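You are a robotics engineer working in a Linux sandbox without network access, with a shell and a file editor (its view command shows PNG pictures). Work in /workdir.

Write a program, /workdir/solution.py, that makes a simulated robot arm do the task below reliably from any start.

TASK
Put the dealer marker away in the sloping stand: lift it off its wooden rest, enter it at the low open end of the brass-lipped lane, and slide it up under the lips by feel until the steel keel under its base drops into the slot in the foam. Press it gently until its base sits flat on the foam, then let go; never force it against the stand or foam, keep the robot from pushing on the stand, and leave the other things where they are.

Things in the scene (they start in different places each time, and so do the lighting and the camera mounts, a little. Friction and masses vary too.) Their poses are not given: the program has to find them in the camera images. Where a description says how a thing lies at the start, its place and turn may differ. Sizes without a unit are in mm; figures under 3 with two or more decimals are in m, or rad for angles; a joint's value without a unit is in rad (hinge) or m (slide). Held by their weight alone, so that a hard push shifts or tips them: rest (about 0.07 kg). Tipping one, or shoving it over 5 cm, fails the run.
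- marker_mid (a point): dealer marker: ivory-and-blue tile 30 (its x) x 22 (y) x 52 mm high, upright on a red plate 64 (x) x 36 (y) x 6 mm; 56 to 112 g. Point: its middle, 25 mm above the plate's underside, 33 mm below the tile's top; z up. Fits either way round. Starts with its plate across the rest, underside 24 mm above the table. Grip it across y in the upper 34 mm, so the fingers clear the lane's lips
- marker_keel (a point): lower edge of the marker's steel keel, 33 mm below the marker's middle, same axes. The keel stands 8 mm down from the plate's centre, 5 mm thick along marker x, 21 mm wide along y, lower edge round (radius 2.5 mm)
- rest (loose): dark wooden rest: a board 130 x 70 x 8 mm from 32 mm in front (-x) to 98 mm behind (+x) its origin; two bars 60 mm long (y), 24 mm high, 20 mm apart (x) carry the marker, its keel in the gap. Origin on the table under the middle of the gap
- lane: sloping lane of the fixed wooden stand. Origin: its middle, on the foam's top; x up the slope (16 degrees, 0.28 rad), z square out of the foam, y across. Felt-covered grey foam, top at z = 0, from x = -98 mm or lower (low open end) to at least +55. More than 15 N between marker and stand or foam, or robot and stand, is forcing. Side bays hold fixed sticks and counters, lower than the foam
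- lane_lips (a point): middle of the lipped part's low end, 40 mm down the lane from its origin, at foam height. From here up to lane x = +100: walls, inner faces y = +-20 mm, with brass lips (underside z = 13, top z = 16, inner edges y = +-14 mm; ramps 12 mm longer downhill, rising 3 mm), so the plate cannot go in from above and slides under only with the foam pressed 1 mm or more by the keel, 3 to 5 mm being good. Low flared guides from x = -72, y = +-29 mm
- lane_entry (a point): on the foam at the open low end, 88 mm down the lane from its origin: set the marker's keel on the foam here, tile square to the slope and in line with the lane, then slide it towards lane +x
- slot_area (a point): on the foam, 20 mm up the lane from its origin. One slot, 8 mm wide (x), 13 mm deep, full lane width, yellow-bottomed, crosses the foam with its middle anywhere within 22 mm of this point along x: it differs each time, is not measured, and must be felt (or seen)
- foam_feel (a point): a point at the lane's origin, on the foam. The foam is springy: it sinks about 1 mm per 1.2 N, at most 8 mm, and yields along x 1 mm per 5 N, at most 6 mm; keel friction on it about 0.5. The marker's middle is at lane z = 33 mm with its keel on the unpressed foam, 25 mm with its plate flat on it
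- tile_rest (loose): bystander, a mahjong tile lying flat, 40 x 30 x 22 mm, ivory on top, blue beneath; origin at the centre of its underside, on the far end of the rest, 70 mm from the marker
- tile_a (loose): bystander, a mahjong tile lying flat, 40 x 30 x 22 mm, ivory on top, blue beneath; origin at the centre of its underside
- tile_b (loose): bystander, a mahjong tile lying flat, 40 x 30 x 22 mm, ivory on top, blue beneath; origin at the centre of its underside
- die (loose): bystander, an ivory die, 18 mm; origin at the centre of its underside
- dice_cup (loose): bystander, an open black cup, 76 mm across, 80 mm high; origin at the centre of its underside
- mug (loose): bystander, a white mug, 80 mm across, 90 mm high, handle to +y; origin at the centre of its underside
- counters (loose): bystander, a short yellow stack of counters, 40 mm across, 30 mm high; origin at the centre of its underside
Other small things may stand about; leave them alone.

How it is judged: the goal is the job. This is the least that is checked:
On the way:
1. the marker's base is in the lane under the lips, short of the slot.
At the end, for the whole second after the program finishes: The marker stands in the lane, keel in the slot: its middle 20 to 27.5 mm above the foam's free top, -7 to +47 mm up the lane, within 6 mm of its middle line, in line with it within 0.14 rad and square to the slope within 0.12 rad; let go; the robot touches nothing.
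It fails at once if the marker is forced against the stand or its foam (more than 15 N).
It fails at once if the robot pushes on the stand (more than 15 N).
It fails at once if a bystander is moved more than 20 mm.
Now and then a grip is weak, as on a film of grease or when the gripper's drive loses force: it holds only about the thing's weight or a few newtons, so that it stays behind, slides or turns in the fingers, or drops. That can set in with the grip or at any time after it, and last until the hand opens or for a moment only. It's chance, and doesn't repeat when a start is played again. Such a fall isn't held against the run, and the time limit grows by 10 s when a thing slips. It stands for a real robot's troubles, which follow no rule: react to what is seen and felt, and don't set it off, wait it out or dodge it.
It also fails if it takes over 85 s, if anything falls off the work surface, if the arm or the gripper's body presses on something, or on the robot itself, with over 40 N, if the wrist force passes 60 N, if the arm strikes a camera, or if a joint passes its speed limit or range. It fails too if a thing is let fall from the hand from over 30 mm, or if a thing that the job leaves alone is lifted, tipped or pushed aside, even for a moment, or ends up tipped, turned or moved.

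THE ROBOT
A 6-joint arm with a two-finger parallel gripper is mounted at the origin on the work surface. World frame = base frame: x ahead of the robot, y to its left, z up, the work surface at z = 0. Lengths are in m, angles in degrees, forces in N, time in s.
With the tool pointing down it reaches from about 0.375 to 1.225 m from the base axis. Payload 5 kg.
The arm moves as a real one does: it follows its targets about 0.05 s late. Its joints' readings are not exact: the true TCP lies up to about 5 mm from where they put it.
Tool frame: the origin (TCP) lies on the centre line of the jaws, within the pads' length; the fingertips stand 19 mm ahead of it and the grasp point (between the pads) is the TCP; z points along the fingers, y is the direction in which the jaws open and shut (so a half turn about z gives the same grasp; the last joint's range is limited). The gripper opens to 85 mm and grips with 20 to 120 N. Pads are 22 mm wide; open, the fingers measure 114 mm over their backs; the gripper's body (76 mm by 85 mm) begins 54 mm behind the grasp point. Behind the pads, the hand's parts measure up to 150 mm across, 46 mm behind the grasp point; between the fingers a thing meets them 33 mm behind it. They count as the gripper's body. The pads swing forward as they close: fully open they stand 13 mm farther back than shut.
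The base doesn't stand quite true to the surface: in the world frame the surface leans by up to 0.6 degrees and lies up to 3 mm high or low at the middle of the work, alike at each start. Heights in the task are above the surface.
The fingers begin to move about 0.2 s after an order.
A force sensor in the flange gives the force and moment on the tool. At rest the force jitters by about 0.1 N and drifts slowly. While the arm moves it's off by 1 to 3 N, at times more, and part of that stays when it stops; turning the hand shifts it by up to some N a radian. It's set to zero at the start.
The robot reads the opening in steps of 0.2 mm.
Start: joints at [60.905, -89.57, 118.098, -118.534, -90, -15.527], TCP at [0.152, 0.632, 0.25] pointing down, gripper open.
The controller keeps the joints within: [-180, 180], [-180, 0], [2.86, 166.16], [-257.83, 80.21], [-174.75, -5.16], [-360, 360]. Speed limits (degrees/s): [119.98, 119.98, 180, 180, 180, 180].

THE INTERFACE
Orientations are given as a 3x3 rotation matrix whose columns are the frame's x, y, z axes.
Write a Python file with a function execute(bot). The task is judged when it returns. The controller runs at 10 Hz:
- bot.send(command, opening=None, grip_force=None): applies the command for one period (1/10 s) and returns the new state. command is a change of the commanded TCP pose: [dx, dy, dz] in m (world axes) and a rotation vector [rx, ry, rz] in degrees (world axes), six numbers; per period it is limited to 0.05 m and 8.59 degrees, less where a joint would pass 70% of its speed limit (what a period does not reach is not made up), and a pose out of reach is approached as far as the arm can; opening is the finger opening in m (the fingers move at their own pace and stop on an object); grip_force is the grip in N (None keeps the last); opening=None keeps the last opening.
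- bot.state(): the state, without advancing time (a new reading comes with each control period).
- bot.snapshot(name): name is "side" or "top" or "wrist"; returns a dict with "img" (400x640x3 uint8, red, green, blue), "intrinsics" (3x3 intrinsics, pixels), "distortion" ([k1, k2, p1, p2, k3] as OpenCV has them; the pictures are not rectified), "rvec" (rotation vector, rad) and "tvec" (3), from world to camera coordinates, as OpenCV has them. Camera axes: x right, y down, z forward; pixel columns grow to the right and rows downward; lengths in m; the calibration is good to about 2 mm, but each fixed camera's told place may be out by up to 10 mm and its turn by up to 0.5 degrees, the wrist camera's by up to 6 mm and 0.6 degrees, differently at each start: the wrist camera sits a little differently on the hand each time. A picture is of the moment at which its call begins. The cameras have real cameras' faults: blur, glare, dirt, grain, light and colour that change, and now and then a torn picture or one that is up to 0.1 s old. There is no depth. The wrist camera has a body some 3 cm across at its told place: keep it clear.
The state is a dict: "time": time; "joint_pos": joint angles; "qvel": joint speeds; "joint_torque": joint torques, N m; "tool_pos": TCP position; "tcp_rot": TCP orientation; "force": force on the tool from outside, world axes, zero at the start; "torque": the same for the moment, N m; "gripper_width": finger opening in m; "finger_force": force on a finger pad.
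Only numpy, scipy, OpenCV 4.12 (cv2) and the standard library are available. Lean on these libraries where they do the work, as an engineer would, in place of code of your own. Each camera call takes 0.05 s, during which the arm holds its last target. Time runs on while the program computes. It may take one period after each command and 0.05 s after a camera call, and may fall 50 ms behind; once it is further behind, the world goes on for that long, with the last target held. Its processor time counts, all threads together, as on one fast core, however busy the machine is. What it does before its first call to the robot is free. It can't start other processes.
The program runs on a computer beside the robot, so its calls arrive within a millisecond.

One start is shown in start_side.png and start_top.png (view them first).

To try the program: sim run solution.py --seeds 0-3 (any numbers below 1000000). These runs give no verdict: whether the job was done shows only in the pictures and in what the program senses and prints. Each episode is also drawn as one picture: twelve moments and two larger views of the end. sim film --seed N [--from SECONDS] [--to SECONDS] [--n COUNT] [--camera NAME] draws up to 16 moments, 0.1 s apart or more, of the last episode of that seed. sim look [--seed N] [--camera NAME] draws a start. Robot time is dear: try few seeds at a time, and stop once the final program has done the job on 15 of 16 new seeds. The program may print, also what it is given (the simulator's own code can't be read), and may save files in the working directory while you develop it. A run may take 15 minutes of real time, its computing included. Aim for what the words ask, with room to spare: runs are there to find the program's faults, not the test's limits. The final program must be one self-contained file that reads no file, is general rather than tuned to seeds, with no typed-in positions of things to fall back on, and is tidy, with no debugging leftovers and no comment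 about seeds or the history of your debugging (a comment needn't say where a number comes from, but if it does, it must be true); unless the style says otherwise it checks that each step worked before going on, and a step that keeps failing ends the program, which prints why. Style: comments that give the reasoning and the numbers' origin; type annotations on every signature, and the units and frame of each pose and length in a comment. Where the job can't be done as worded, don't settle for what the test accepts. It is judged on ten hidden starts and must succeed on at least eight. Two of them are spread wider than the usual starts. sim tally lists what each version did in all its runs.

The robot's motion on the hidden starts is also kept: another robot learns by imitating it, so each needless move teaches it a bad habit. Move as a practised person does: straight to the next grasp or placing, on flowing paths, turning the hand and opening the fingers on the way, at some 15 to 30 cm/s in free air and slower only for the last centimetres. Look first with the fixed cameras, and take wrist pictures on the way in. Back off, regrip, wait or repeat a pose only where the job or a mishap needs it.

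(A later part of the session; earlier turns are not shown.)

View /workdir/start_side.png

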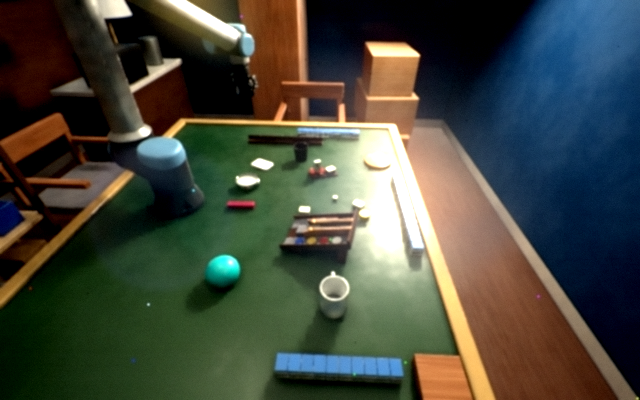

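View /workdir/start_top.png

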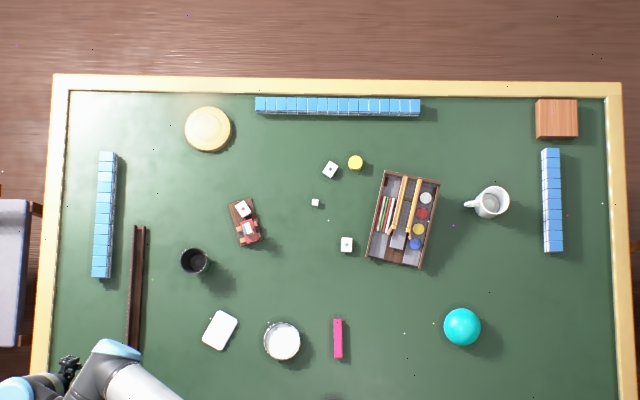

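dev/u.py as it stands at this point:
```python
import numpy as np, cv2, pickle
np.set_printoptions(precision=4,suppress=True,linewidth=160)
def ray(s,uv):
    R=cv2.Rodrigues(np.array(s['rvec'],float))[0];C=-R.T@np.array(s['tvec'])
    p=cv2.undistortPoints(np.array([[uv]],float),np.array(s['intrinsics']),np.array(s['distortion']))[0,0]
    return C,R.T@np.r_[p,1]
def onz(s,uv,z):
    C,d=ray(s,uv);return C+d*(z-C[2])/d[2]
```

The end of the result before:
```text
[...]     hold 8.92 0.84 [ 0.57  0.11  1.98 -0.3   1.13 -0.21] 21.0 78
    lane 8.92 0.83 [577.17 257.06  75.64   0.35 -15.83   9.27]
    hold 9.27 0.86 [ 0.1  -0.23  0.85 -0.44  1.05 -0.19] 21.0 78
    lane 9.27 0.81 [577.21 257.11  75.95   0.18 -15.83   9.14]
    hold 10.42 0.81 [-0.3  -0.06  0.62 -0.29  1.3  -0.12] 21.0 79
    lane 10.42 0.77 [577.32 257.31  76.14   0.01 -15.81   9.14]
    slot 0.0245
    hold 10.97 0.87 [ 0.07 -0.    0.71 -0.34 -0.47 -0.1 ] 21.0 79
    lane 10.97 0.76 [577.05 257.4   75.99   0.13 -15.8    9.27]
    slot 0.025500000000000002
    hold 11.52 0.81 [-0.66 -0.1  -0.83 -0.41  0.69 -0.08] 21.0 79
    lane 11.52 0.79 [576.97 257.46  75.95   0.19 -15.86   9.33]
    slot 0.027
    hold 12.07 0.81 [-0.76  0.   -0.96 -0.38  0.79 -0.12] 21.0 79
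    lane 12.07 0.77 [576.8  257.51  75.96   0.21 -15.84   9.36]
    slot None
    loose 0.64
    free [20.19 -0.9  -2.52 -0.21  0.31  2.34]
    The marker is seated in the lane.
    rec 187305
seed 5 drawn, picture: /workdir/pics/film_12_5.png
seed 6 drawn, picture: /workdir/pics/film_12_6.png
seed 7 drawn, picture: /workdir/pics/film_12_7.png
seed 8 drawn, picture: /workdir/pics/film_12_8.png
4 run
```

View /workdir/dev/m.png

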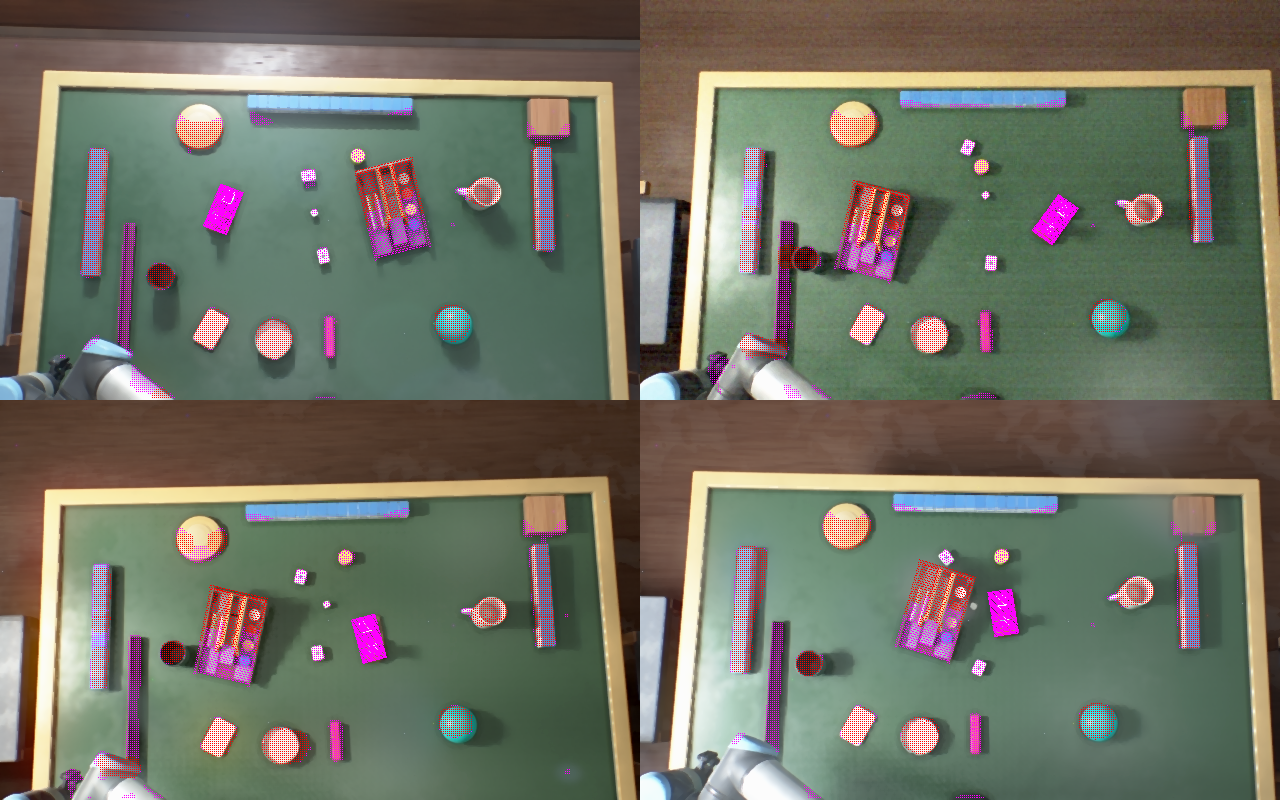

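```bash
cd /workdir; grep  -E '^ *[0-9]*\.[0-9][0-9] \[|^seed|At ' dev/o.txt | head -130; cd dev; python3 -c "
from u import *
for k in (186837,182828):
  l,sh=pickle.load(open(f'../data/r{k}.pkl','rb'))
  for a,s in l:
    if 7.8<s['time']<9.7: print(round(s['time'],2),s['force'].round(1),s['torque'].round(2))
  print()
"
```

```text
seed 5: ran (16.47 s, 0.23 s of it while the program computed)
      8.12 [-88.  -0.   2.   0.] [-0.4 -0.3 -0.3] 78 21.0
      8.22 [-88.  -0.  -0.   0.] [-0.3 -0.5 -0.4] 78 21.0
      8.32 [-88.  -0.  -2.   0.] [-0.5 -0.1  1.3] 78 21.0
      8.43 [-88.    -0.    -4.    -0.02] [-0.4 -0.2  1.6] 78 21.0
      8.53 [-88.    -0.    -4.89  -0.89] [-1.8  1.2 10.2] 80 21.0
    At 8.6 s: the marker catches.
      11.18 [-67.55  -0.    -3.     0.  ] [-0.   0.5  2.8] 81 21.0
      11.28 [-67.55  -0.    -3.84   0.16] [0.7 0.9 5.8] 82 21.0
      11.38 [-65.55  -0.    -3.2    0.8 ] [-2.2  0.   4.9] 82 21.0
      11.47 [-61.55  -0.    -3.24   0.76] [-2.6 -0.1  4.6] 82 21.0
      11.57 [-56.55  -0.    -3.27   0.73] [-2.  -0.1  4.3] 82 21.0
      11.68 [-51.55  -0.    -3.37   0.63] [-2.3 -0.7  5.4] 82 21.0
      11.78 [-46.55  -0.    -3.24   0.76] [-3.2 -0.9  4.8] 82 21.0
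      11.93 [-41.55  -0.    -3.27   0.73] [-2.3 -0.1  4.4] 82 21.0
      12.03 [-36.55  -0.    -3.35   0.65] [-2.5 -0.2  5.6] 82 21.0
      12.12 [-31.55  -0.    -3.19   0.81] [-1.6 -0.2  4.6] 82 21.0
      12.22 [-26.55  -0.    -3.25   0.75] [-1.4  0.2  4.9] 82 21.0
      12.32 [-21.55  -0.    -3.22   0.78] [-3.1 -0.2  5.1] 82 21.0
      12.47 [-16.55  -0.    -3.17   0.83] [-2.   0.4  4.4] 82 21.0
      12.57 [-11.55  -0.    -3.27   0.73] [-3.  -0.5  4.7] 82 21.0
      12.68 [-6.55 -0.   -3.27  0.73] [-2.2 -0.6  4.4] 82 21.0
      12.78 [-1.55 -0.   -3.36  0.64] [-2.2 -0.5  5.5] 82 21.0
      12.88 [ 3.45 -0.   -3.21  0.79] [-2.7  0.1  4.2] 82 21.0
      13.03 [ 8.45 -0.   -3.36  0.64] [-3.4 -0.2  4.7] 82 21.0
      13.12 [12.23 -0.   -3.37  0.63] [-2.7 -0.   4. ] 82 21.0
      13.22 [13.74 -0.   -3.53  0.47] [-1.6 -0.3  4.5] 82 21.0
      13.32 [15.24 -0.   -3.56  0.44] [-1.3 -0.4  4.2] 82 21.0
      13.43 [16.74 -0.   -3.67  0.33] [ 0.2 -0.6  3.4] 82 21.0
      13.53 [18.24 -0.   -3.67  0.33] [-0.4 -0.5  2. ] 81 21.0
      13.62 [19.74 -0.   -3.67  0.33] [-0.2 -0.5  0.1] 81 21.0
      13.72 [20.99 -0.   -5.17  0.33] [ 0.  -0.2  0.1] 81 21.0
      13.82 [21.62 -0.   -6.67  0.33] [ 0.   0.  -0.1] 81 21.0
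      13.93 [21.93 -0.   -8.17  0.33] [-0.   0.1  1.5] 81 21.0
      14.03 [22.09 -0.   -9.67  0.33] [-0.3 -0.1  3. ] 81 21.0
seed 6: ran (16.99 s, 0.19 s of it while the program computed)
      8.99 [-88.  -0.   2.   0.] [ 1.1  0.3 -0.2] 78 21.0
      9.09 [-88.  -0.   0.   0.] [ 1.1  0.  -0.7] 78 21.0
      9.19 [-88.  -0.  -2.   0.] [ 0.4 -0.3  1.3] 78 21.0
      9.29 [-88.  -0.  -4.  -0.] [ 0.6 -0.6  2.9] 79 21.0
      9.39 [-88.    -0.    -4.32  -0.32] [-1.4 -2.  12.1] 80 21.0
    At 9.5 s: the marker catches.
      12.04 [-66.86  -0.    -3.     0.  ] [ 0.1 -0.   2.8] 81 20.8
      12.14 [-66.86  -0.    -3.81   0.19] [ 0.  -0.8  3.6] 81 20.8
      12.24 [-64.86  -0.    -4.1   -0.1 ] [-2.2 -0.5  6.8] 82 20.8
      12.34 [-60.86  -0.    -3.65   0.35] [-2.4 -0.6  6. ] 82 20.8
      12.44 [-55.86  -0.    -3.46   0.54] [-1.6 -0.1  4.3] 82 20.8
      12.54 [-50.86  -0.    -3.6    0.4 ] [-1.6 -0.6  4.3] 82 20.8
      12.64 [-45.86  -0.    -3.68   0.32] [-1.7 -0.9  4. ] 82 20.8
      12.79 [-40.86  -0.    -3.84   0.16] [-3.3 -0.6  5.1] 82 20.8
      12.89 [-35.86  -0.    -3.77   0.23] [-3.1  0.5  4.9] 82 20.8
      12.99 [-30.86  -0.    -3.77   0.23] [-2.7 -0.1  4.1] 82 20.8
      13.09 [-25.86  -0.    -3.92   0.08] [-2.  -0.2  4.3] 82 20.8
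      13.19 [-20.86  -0.    -4.    -0.  ] [-2.8  0.5  4.2] 82 20.8
      13.34 [-15.86  -0.    -4.12  -0.12] [-2.2 -0.7  4.2] 82 20.8
      13.44 [-10.86  -0.    -4.24  -0.24] [-3.5  0.1  5.1] 82 20.8
      13.54 [-5.86 -0.   -4.16 -0.16] [-3.2  0.1  5.1] 82 20.8
      13.64 [-1.74 -0.   -4.12 -0.12] [-1.8 -0.   4.4] 82 20.8
      13.74 [-0.1  -0.   -4.21 -0.21] [-0.9 -0.   4.4] 82 20.8
      13.84 [ 1.4  -0.   -4.27 -0.27] [-1.1 -0.1  5.1] 82 20.8
      13.94 [ 2.9  -0.   -4.18 -0.18] [-1.8 -0.1  4.6] 82 20.8
      14.04 [ 4.4  -0.   -4.22 -0.22] [ 0.3 -0.3  1.9] 81 20.8
      14.14 [ 5.9  -0.   -4.22 -0.22] [-0.4 -0.   1.7] 81 20.8
      14.24 [ 7.15 -0.   -5.72 -0.22] [ 0.2 -0.   0.2] 81 20.8
      14.34 [ 7.78 -0.   -7.22 -0.22] [0.6 0.5 0.4] 81 20.8
      14.44 [ 8.09 -0.   -8.72 -0.22] [-0.3  0.8  0.3] 81 20.8
      14.54 [  8.25  -0.   -10.22  -0.22] [-0.3  0.1  2.4] 81 20.8
seed 7: ran (13.67 s, 0.22 s of it while the program computed)
      7.52 [-88.   0.   2.   0.] [0.5 0.4 0.3] 78 21.0
      7.62 [-88.     0.     0.     0.11] [ 0.6  0.4 -0.2] 78 21.0
      7.72 [-88.     0.    -2.     0.11] [0.7 0.4 0.4] 78 21.0
      7.82 [-88.     0.    -4.    -0.33] [0.6 1.1 2. ] 78 21.0
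      7.92 [-88.     0.    -4.86  -0.86] [-0.1  0.6  5.8] 79 21.0
      8.02 [-86.     0.    -4.23  -0.23] [-1.8  0.   5.1] 79 21.0
      8.12 [-82.     0.    -4.25  -0.25] [-2.   0.2  2.7] 79 21.0
      8.22 [-77.    0.   -4.7  -0.7] [-2.6 -0.1  5.6] 79 21.0
      8.32 [-72.     0.    -4.48  -0.48] [-5.4 -0.3  6.6] 79 21.0
      8.42 [-67.     0.    -4.14  -0.14] [-3.3  0.8  3.8] 79 21.0
      8.57 [-62.     0.    -4.41  -0.41] [-2.4  0.1  4.9] 79 21.0
      8.67 [-57.     0.    -4.37  -0.37] [-2.9 -0.   5.3] 79 21.0
      8.77 [-52.     0.    -4.28  -0.28] [-2.6 -1.2  4.5] 79 21.0
      8.87 [-47.     0.    -4.35  -0.35] [-2.2  0.3  4. ] 79 21.0
      8.97 [-42.     0.    -4.52  -0.52] [-3.1  0.6  5.6] 79 21.0
      9.12 [-37.     0.    -4.34  -0.34] [-3.6 -0.   5. ] 79 21.0
      9.22 [-32.     0.    -4.32  -0.32] [-3.1 -0.3  4.5] 79 21.0
      9.32 [-27.     0.    -4.39  -0.39] [-3.3 -0.3  5. ] 79 21.0
      9.42 [-22.     0.    -4.34  -0.34] [-3.9  0.   5.1] 79 21.0
      9.52 [-17.    0.   -4.3  -0.3] [-3.3 -0.2  5.2] 79 21.0
      9.67 [-12.     0.    -4.22  -0.22] [-2.7  0.2  4.8] 79 21.0
      9.77 [-7.    0.   -4.23 -0.23] [-2.3 -0.   4.1] 79 21.0
      9.87 [-2.    0.   -4.37 -0.37] [-2.2  0.6  4.4] 79 21.0
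      9.97 [ 3.    0.   -4.44 -0.44] [-2.1 -0.3  5.1] 79 21.0
      10.07 [ 8.    0.   -4.38 -0.38] [-2.7 -0.2  4.3] 79 21.0
      10.22 [13.   0.  -4.5 -0.5] [-3.7  0.6  4.1] 79 21.0
      10.32 [18.    0.   -4.63 -0.63] [-3.4  0.2  4.5] 79 21.0
      10.42 [23.    0.   -4.67 -0.67] [-3.3  0.   5.9] 79 21.0
      10.52 [25.55  0.   -4.44 -0.44] [-1.7  0.2  4.6] 79 21.0
      10.62 [27.05  0.   -4.49 -0.49] [-0.4  0.3  4.7] 79 21.0
      10.72 [28.55  0.   -4.48 -0.48] [0.1 0.1 1.8] 79 21.0
      10.82 [29.8   0.   -5.98 -0.48] [ 0.2  0.3 -0. ] 78 21.0
      10.92 [30.42  0.   -7.48 -0.48] [ 0.5  0.5 -0.6] 78 21.0
      11.02 [30.74  0.   -8.98 -0.48] [ 0.6  1.  -0.1] 78 21.0
      11.12 [ 30.89   0.   -10.48  -0.48] [-0.2  0.8  1.5] 78 21.0
      11.22 [ 30.97   0.   -11.98  -0.48] [-0.7 -0.   3.9] 79 21.0
seed 8: ran (15.57 s, 0.22 s of it while the program computed)
      9.52 [-88.  -0.   2.   0.] [-0.2  0.8  0.6] 78 21.0
      9.62 [-88.    -0.     0.     0.26] [ 0.6 -0.2  0.5] 78 21.0
      9.72 [-88.    -0.    -2.     0.49] [ 0.3 -0.2  2.3] 78 21.0
      9.82 [-88.    -0.    -3.33   0.67] [ 0.3 -0.2  3. ] 78 21.0
      9.92 [-88.    -0.    -3.78   0.22] [0.5 0.2 3.4] 78 21.0
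      10.02 [-86.    -0.    -4.25  -0.25] [-1.1 -0.1  4.1] 78 21.0
      10.12 [-82.    -0.    -4.34  -0.34] [-3.2  0.5  6.1] 79 21.0
      10.22 [-77.    -0.    -4.07  -0.07] [-3.  -0.3  5. ] 79 21.0
      10.32 [-72.    -0.    -4.09  -0.09] [-1.2 -0.   3.4] 79 21.0
      10.42 [-67.   -0.   -4.4  -0.4] [-2.5  0.8  5.4] 79 21.0
      10.57 [-62.    -0.    -4.23  -0.23] [-4.1  0.3  6.6] 79 21.0
      10.67 [-57.    -0.    -3.89   0.11] [-2.1  0.8  4.7] 79 21.0
      10.77 [-52.    -0.    -3.96   0.04] [-1.9 -0.5  3.3] 79 21.0
      10.87 [-47.    -0.    -4.27  -0.27] [-2.4 -0.4  4.1] 79 21.0
      10.97 [-42.    -0.    -4.38  -0.38] [-4.2 -0.   6.4] 79 21.0
      11.12 [-37.    -0.    -4.04  -0.04] [-2.8 -0.1  4.9] 79 21.0
      11.22 [-32.    -0.    -4.08  -0.08] [-2.4  0.5  4. ] 79 21.0
      11.32 [-27.    -0.    -4.26  -0.26] [-2.1 -0.3  5.3] 79 21.0
      11.42 [-22.    -0.    -4.14  -0.14] [-2.7  0.2  4.7] 79 21.0
      11.52 [-17.   -0.   -4.2  -0.2] [-2.  -0.6  4.4] 79 21.0
      11.67 [-12.    -0.    -4.28  -0.28] [-1.9 -0.2  4.2] 79 21.0
      11.77 [-7.  -0.  -4.4 -0.4] [-2.8  0.   5.9] 79 21.0
      11.87 [-2.   -0.   -4.17 -0.17] [-2.9 -0.2  5. ] 79 21.0
      11.97 [ 3.   -0.   -4.18 -0.18] [-1.7 -0.1  4.6] 79 21.0
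      12.07 [ 8.   -0.   -4.22 -0.22] [-2.3 -0.6  4.2] 79 21.0
7.88 [ 2.6 -2.4 -0.4] [ 0.    0.48 -0.07]
8.03 [ 3.  -1.4  0.1] [-0.02  0.48 -0.09]
8.12 [ 2.7 -1.7 -0.3] [ 0.04  0.47 -0.06]
8.22 [ 2.7 -1.8 -0.4] [ 0.01  0.47 -0.08]
8.32 [ 2.2 -1.3  1.2] [ 0.06  0.49 -0.08]
8.43 [ 2.2 -1.5  1.5] [ 0.11  0.54 -0.07]
8.53 [-1.2  0.6  9.5] [0.61 0.89 0.05]
8.62 [ 2.1 -1.1  2.3] [ 0.04  0.45 -0.09]
8.72 [ 2.5 -1.8  1.4] [-0.01  0.45 -0.1 ]
8.88 [ 2.1 -1.5  1.9] [ 0.02  0.54 -0.08]
8.97 [ 2.5 -2.   0.7] [ 0.04  0.26 -0.09]
9.07 [ 3.9 -2.1  0.2] [-0.04  0.06 -0.1 ]
9.18 [ 3.5 -1.4 -0.1] [-0.02  0.13 -0.1 ]
9.28 [ 3.3 -2.1 -0.1] [-0.02  0.16 -0.11]
9.38 [ 3.5 -1.5 -0.4] [-0.05  0.18 -0.08]
9.47 [ 2.7 -2.2 -0.4] [-0.04  0.17 -0.08]
9.57 [ 3.  -2.1 -0.5] [-0.05  0.16 -0.09]
9.68 [ 3.5 -1.6 -0.1] [-0.04  0.17 -0.11]

7.84 [ 3.8 -7.3  1.5] [-0.3   0.46  0.17]
7.94 [ 3.8 -6.8  1.6] [-0.16  0.58  0.22]
8.04 [ 3.4 -6.7  1. ] [-0.16  0.55  0.21]
8.19 [ 3.3 -6.5  2.5] [-0.21  0.49  0.18]
8.29 [ 2.7 -6.3  0.6] [-0.18  0.53  0.19]
8.39 [ 2.9 -6.4  0.6] [-0.2   0.55  0.19]
8.54 [ 3.4 -6.1  2.1] [-0.2   0.52  0.19]
8.64 [ 3.  -6.3  1.5] [-0.17  0.55  0.18]
8.74 [ 3.2 -5.8  1.5] [-0.2   0.55  0.18]
8.89 [ 2.5 -6.3  1.4] [-0.2   0.56  0.2 ]
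8.99 [ 3.6 -6.1  1.5] [-0.18  0.53  0.19]
9.09 [ 3.7 -6.4  1. ] [-0.19  0.55  0.18]
9.19 [ 2.5 -6.6  2.7] [-0.18  0.58  0.2 ]
9.29 [ 2.2 -6.9  4.3] [-0.21  0.67  0.2 ]
9.39 [-2.3 -7.7 12.6] [-0.52  1.33  0.06]
9.49 [ 2.3 -6.   3.1] [-0.04  0.65  0.24]
9.59 [ 2.7 -6.2  3.1] [-0.13  0.6   0.22]
```

```bash
cd /workdir/dev; cat > t3.py <<'E'
from u import *
import sys
for k,t0,t1 in ((186837,8.03,8.7),(182828,8.89,9.55),(185548,8.37,9.3),(183838,7.42,9.5),(183392,7.7,8.9)):
  l,sh=pickle.load(open(f'../data/r{k}.pkl','rb'))
  S=[s for a,s in l if t0-.03<s['time']<t1];R=S[0]['tcp_rot']@np.diag([1,-1,-1]);print(k)
  for s in S: print(round(s['time'],2),(R.T@(s['tool_pos']-S[0]['tool_pos'])*1e3).round(2),(R.T@(s['force']-S[0]['force'])).round(1),(R.T@(s['torque']-S[0]['torque'])).round(2),round(s['finger_force'],2),s['qvel'].round(1))
E
python3 t3.py; cd ..; sim film --seed 6 --from 9.0 --to 9.6 --n 6 --camera wrist
```

```text
186837
8.03 [0. 0. 0.] [0. 0. 0.] [0. 0. 0.] 78.26 [ 2.5  0.4  0.4 -2.2 -3.8  0.6]
8.12 [ 0.06  0.37 -1.08] [-0.4 -0.3 -0.3] [0.06 0.   0.02] 78.26 [ 0.4  2.7  0.2 -2.8 -0.3  0.6]
8.22 [ 0.04  0.36 -3.1 ] [-0.3 -0.5 -0.4] [ 0.03 -0.01  0.01] 78.26 [ 0.3  2.9  0.2 -3.2 -0.   0.4]
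8.32 [ 0.04  0.33 -5.11] [-0.5 -0.1  1.3] [ 0.07  0.02 -0.01] 78.28 [ 0.3  2.7  0.3 -3.1 -0.1  0.4]
8.43 [ 0.1   0.29 -7.06] [-0.4 -0.2  1.6] [ 0.12  0.08 -0.01] 78.38 [ 0.2  2.8  0.2 -3.  -0.2  0.5]
8.53 [ 0.2   0.23 -8.4 ] [-1.8  1.2 10.2] [ 0.58  0.49 -0.01] 79.71 [ 0.2  1.2 -0.1 -1.4  0.1 -0. ]
8.62 [-0.    0.3  -7.55] [-0.3  0.1  2.4] [ 0.06 -0.02 -0.01] 78.86 [-0.2 -3.4 -0.1  3.6 -0.  -0.4]
182828
8.89 [0. 0. 0.] [0. 0. 0.] [0. 0. 0.] 78.38 [ 0.  -0.1 -1.7  3.  -1.1  3.4]
8.99 [ 0.65 -0.01 -0.74] [ 1.1  0.3 -0.2] [ 0.02 -0.04 -0.01] 78.38 [-0.2  2.9  0.6 -3.2 -0.1 -0.5]
9.09 [ 0.53 -0.04 -2.8 ] [ 1.1  0.  -0.7] [ 0.01 -0.01 -0.01] 78.38 [-0.3  3.1  0.5 -3.8  0.3 -0.2]
9.19 [ 0.54 -0.03 -4.81] [ 0.4 -0.3  1.3] [ 0.02  0.01 -0.  ] 78.41 [-0.4  3.2  0.3 -3.8  0.1 -0.3]
9.29 [ 0.6  -0.   -6.76] [ 0.6 -0.6  2.9] [-0.02  0.1   0.01] 78.58 [-0.3  3.2  0.5 -3.6  0.2 -0.5]
9.39 [ 0.8   0.05 -7.74] [-1.4 -1.9 12.1] [-0.4   0.74 -0.01] 80.01 [-0.2  0.3 -0.1 -0.6  0.  -0.2]
9.49 [ 0.6  -0.14 -6.59] [0.3 0.3 1.7] [ 0.15  0.1  -0.  ] 79.04 [-0.  -4.1 -0.4  4.7  0.1 -0. ]
185548
8.37 [0. 0. 0.] [0. 0. 0.] [0. 0. 0.] 78.19 [ 0.1 -0.5 -1.2  2.7 -0.3  1.5]
8.47 [ 0.43  0.12 -0.65] [-0.5  0.1  0.5] [ 0.   -0.02  0.02] 78.19 [-0.3  2.4  0.5 -2.6  0.3 -0.2]
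8.57 [ 0.36  0.09 -2.7 ] [-0.3 -0.5  0.7] [-0.   -0.02  0.  ] 78.21 [-0.2  2.5  0.3 -3.1  0.1 -0.2]
8.67 [ 0.41  0.12 -4.67] [ 0.4 -0.6  2.6] [-0.02  0.03  0.02] 78.32 [-0.4  2.5  0.3 -2.9  0.2 -0.6]
8.77 [ 0.49  0.15 -6.03] [-1.4 -1.7  9.6] [-0.38  0.42  0.01] 79.3 [-0.1  1.2  0.  -1.5 -0.1 -0.1]
8.87 [ 1.22  0.03 -4.29] [-1.1 -0.8  1.4] [-0.06  0.29  0.02] 78.81 [-0.1 -5.1 -2.4  7.5  0.1 -0.2]
8.97 [ 4.52  0.16 -2.52] [ 0.6 -0.3  0.7] [-0.02  0.06  0.  ] 78.64 [-2.3  2.3 -2.9  0.1  0.3 -2.4]
9.07 [ 8.94  0.09 -3.61] [-0.9 -0.5  1.8] [-0.04  0.21 -0.  ] 78.65 [-3.1  2.2 -3.6  0.7  0.6 -3.1]
9.17 [13.97  0.08 -4.25] [-1.3 -0.8  3.5] [-0.04  0.31  0.01] 78.67 [-3.   2.  -3.5  1.   0.5 -2.6]
9.27 [18.97  0.08 -4.61] [-0.8 -0.9  2.2] [-0.05  0.38  0.02] 78.67 [-3.   1.6 -3.5  1.6  0.7 -2.8]
183838
7.42 [0. 0. 0.] [0. 0. 0.] [0. 0. 0.] 78.18 [ 3.7  0.9 -1.4  0.2 -4.   1.5]
7.52 [ 0.4   0.29 -0.91] [0.5 0.4 0.3] [ 0.02 -0.01 -0.01] 78.18 [ 0.5  3.6  0.4 -4.3 -0.4  0.2]
7.62 [ 0.34  0.3  -2.93] [ 0.6  0.4 -0.2] [ 0.01 -0.01 -0.01] 78.18 [ 0.4  3.7  0.7 -4.3 -0.3  0.3]
7.72 [ 0.34  0.29 -4.94] [0.7 0.4 0.4] [ 0.04  0.01 -0.02] 78.2 [ 0.3  3.7  0.5 -4.3  0.1  0.2]
7.82 [ 0.39  0.26 -6.91] [0.6 1.1 2. ] [ 0.06  0.08 -0.  ] 78.3 [ 0.3  3.8  0.5 -4.2 -0.1  0.3]
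7.92 [ 0.43  0.23 -8.26] [-0.1  0.6  5.8] [ 0.15  0.17 -0.02] 78.83 [ 0.4  1.6 -0.  -2.   0.1  0.1]
8.02 [ 1.36  0.25 -8.39] [-1.8  0.   5.1] [-0.02  0.68 -0.  ] 79.18 [ 1.3  0.7 -2.1  1.7 -0.2  1.2]
8.12 [ 4.35  0.29 -8.15] [-2.   0.2  2.7] [-0.01  0.51 -0.01] 78.99 [ 2.7  3.4 -4.4  0.4 -0.5  2.7]
8.22 [ 8.94  0.26 -8.34] [-2.6 -0.1  5.6] [-0.04  0.97 -0.01] 79.05 [ 3.3  5.  -5.2 -0.  -0.8  3.1]
8.32 [13.82  0.28 -8.5 ] [-5.4 -0.3  6.6] [-0.05  1.56 -0.02] 79.11 [ 3.   3.9 -5.3  1.2 -1.   3.1]
8.42 [18.8   0.32 -8.25] [-3.3  0.8  3.8] [-0.03  1.03 -0.01] 79.05 [ 2.9  3.5 -5.2  1.5 -0.8  2.9]
8.57 [23.9   0.32 -8.21] [-2.4  0.1  4.9] [-0.01  0.8  -0.02] 79.01 [ 2.8  4.3 -5.2  0.7 -1.   3. ]
8.67 [28.87  0.29 -8.3 ] [-2.9 -0.   5.3] [-0.03  1.06 -0.01] 79.02 [ 2.7  4.1 -5.4  0.8 -0.8  2.8]
8.77 [33.89  0.3  -8.24] [-2.6 -1.2  4.5] [-0.04  0.95 -0.01] 79.0 [ 2.9  3.9 -5.3  1.3 -0.5  2.9]
8.87 [38.93  0.3  -8.22] [-2.2  0.3  4. ] [-0.01  0.93  0.  ] 79.01 [ 2.9  4.2 -5.2  1.1 -0.7  2.6]
8.97 [43.92  0.3  -8.35] [-3.1  0.6  5.6] [-0.02  1.13  0.  ] 79.03 [ 2.7  3.9 -5.3  0.8 -0.6  2.7]
9.12 [48.88  0.47 -8.34] [-3.6 -0.   5. ] [-0.04  1.18 -0.01] 79.03 [ 2.8  3.4 -5.1  1.6 -0.8  2.6]
9.22 [53.85  0.6  -8.26] [-3.1 -0.3  4.5] [-0.03  1.1  -0.02] 79.02 [ 2.6  3.6 -5.4  1.3 -0.7  2.7]
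9.32 [58.9   0.6  -8.29] [-3.3 -0.3  5. ] [-0.03  1.1  -0.  ] 79.02 [ 2.5  3.6 -5.3  1.3 -0.9  2.5]
9.42 [63.89  0.61 -8.31] [-3.9  0.   5.1] [-0.03  1.11 -0.02] 79.02 [ 2.5  3.6 -5.1  1.6 -0.4  2.2]
183392
7.7 [0. 0. 0.] [0. 0. 0.] [0. 0. 0.] 78.23 [ 0.4 -0.7 -0.8  0.8 -1.  -0.4]
7.8 [ 0.28 -0.23 -0.58] [-0.   0.2  1.2] [-0.01 -0.03 -0.02] 78.23 [ 0.4  2.4  0.6 -2.8 -0.2  0.5]
7.9 [ 0.21 -0.17 -2.65] [-0.1  0.1  0.3] [-0.02 -0.03 -0.02] 78.24 [ 0.6  2.5  0.4 -3.2  0.2  0.6]
8.0 [ 0.24 -0.21 -4.63] [0.1 0.4 2.5] [ 0.04 -0.   -0.02] 78.28 [ 0.5  2.7  0.4 -3.2  0.1  0.5]
8.1 [ 0.26 -0.24 -6.05] [-0.2  0.5  3.7] [ 0.09  0.03 -0.  ] 78.44 [ 0.4  1.3  0.2 -1.5 -0.2  0.4]
8.2 [ 0.31 -0.29 -6.69] [0.  1.7 6. ] [ 0.37  0.09 -0.01] 79.03 [ 0.3  0.5 -0.1 -0.8  0.1  0.1]
8.3 [ 1.2  -0.24 -6.3 ] [-1.6  0.4  3.8] [-0.04  0.42 -0.01] 78.92 [ 1.5 -0.7 -1.7  2.2 -0.2  1.6]
8.4 [ 4.33 -0.3  -5.79] [-1.2  0.1  3.1] [-0.    0.41  0.01] 78.89 [ 4.   2.2 -3.4  0.3 -0.4  4. ]
8.5 [ 8.83 -0.26 -6.15] [-1.7  0.2  3. ] [-0.03  0.52 -0.  ] 78.9 [ 4.9  2.6 -4.1  0.4 -0.8  5. ]
8.6 [13.86 -0.28 -6.46] [-2.7  1.3  3.5] [-0.02  0.65  0.01] 78.92 [ 4.7  2.5 -4.4  0.5 -0.7  4.7]
8.7 [18.84 -0.33 -6.72] [-4.1  0.1  5.6] [-0.03  1.11 -0.01] 78.99 [ 4.6  2.6 -4.3  0.8 -0.9  4.8]
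8.8 [23.79 -0.31 -6.73] [-4.2  0.1  5.1] [-0.03  1.19  0.02] 79.0 [ 4.5  2.1 -4.1  1.  -0.8  4.3]
picture: /workdir/pics/part_0_6.png
```

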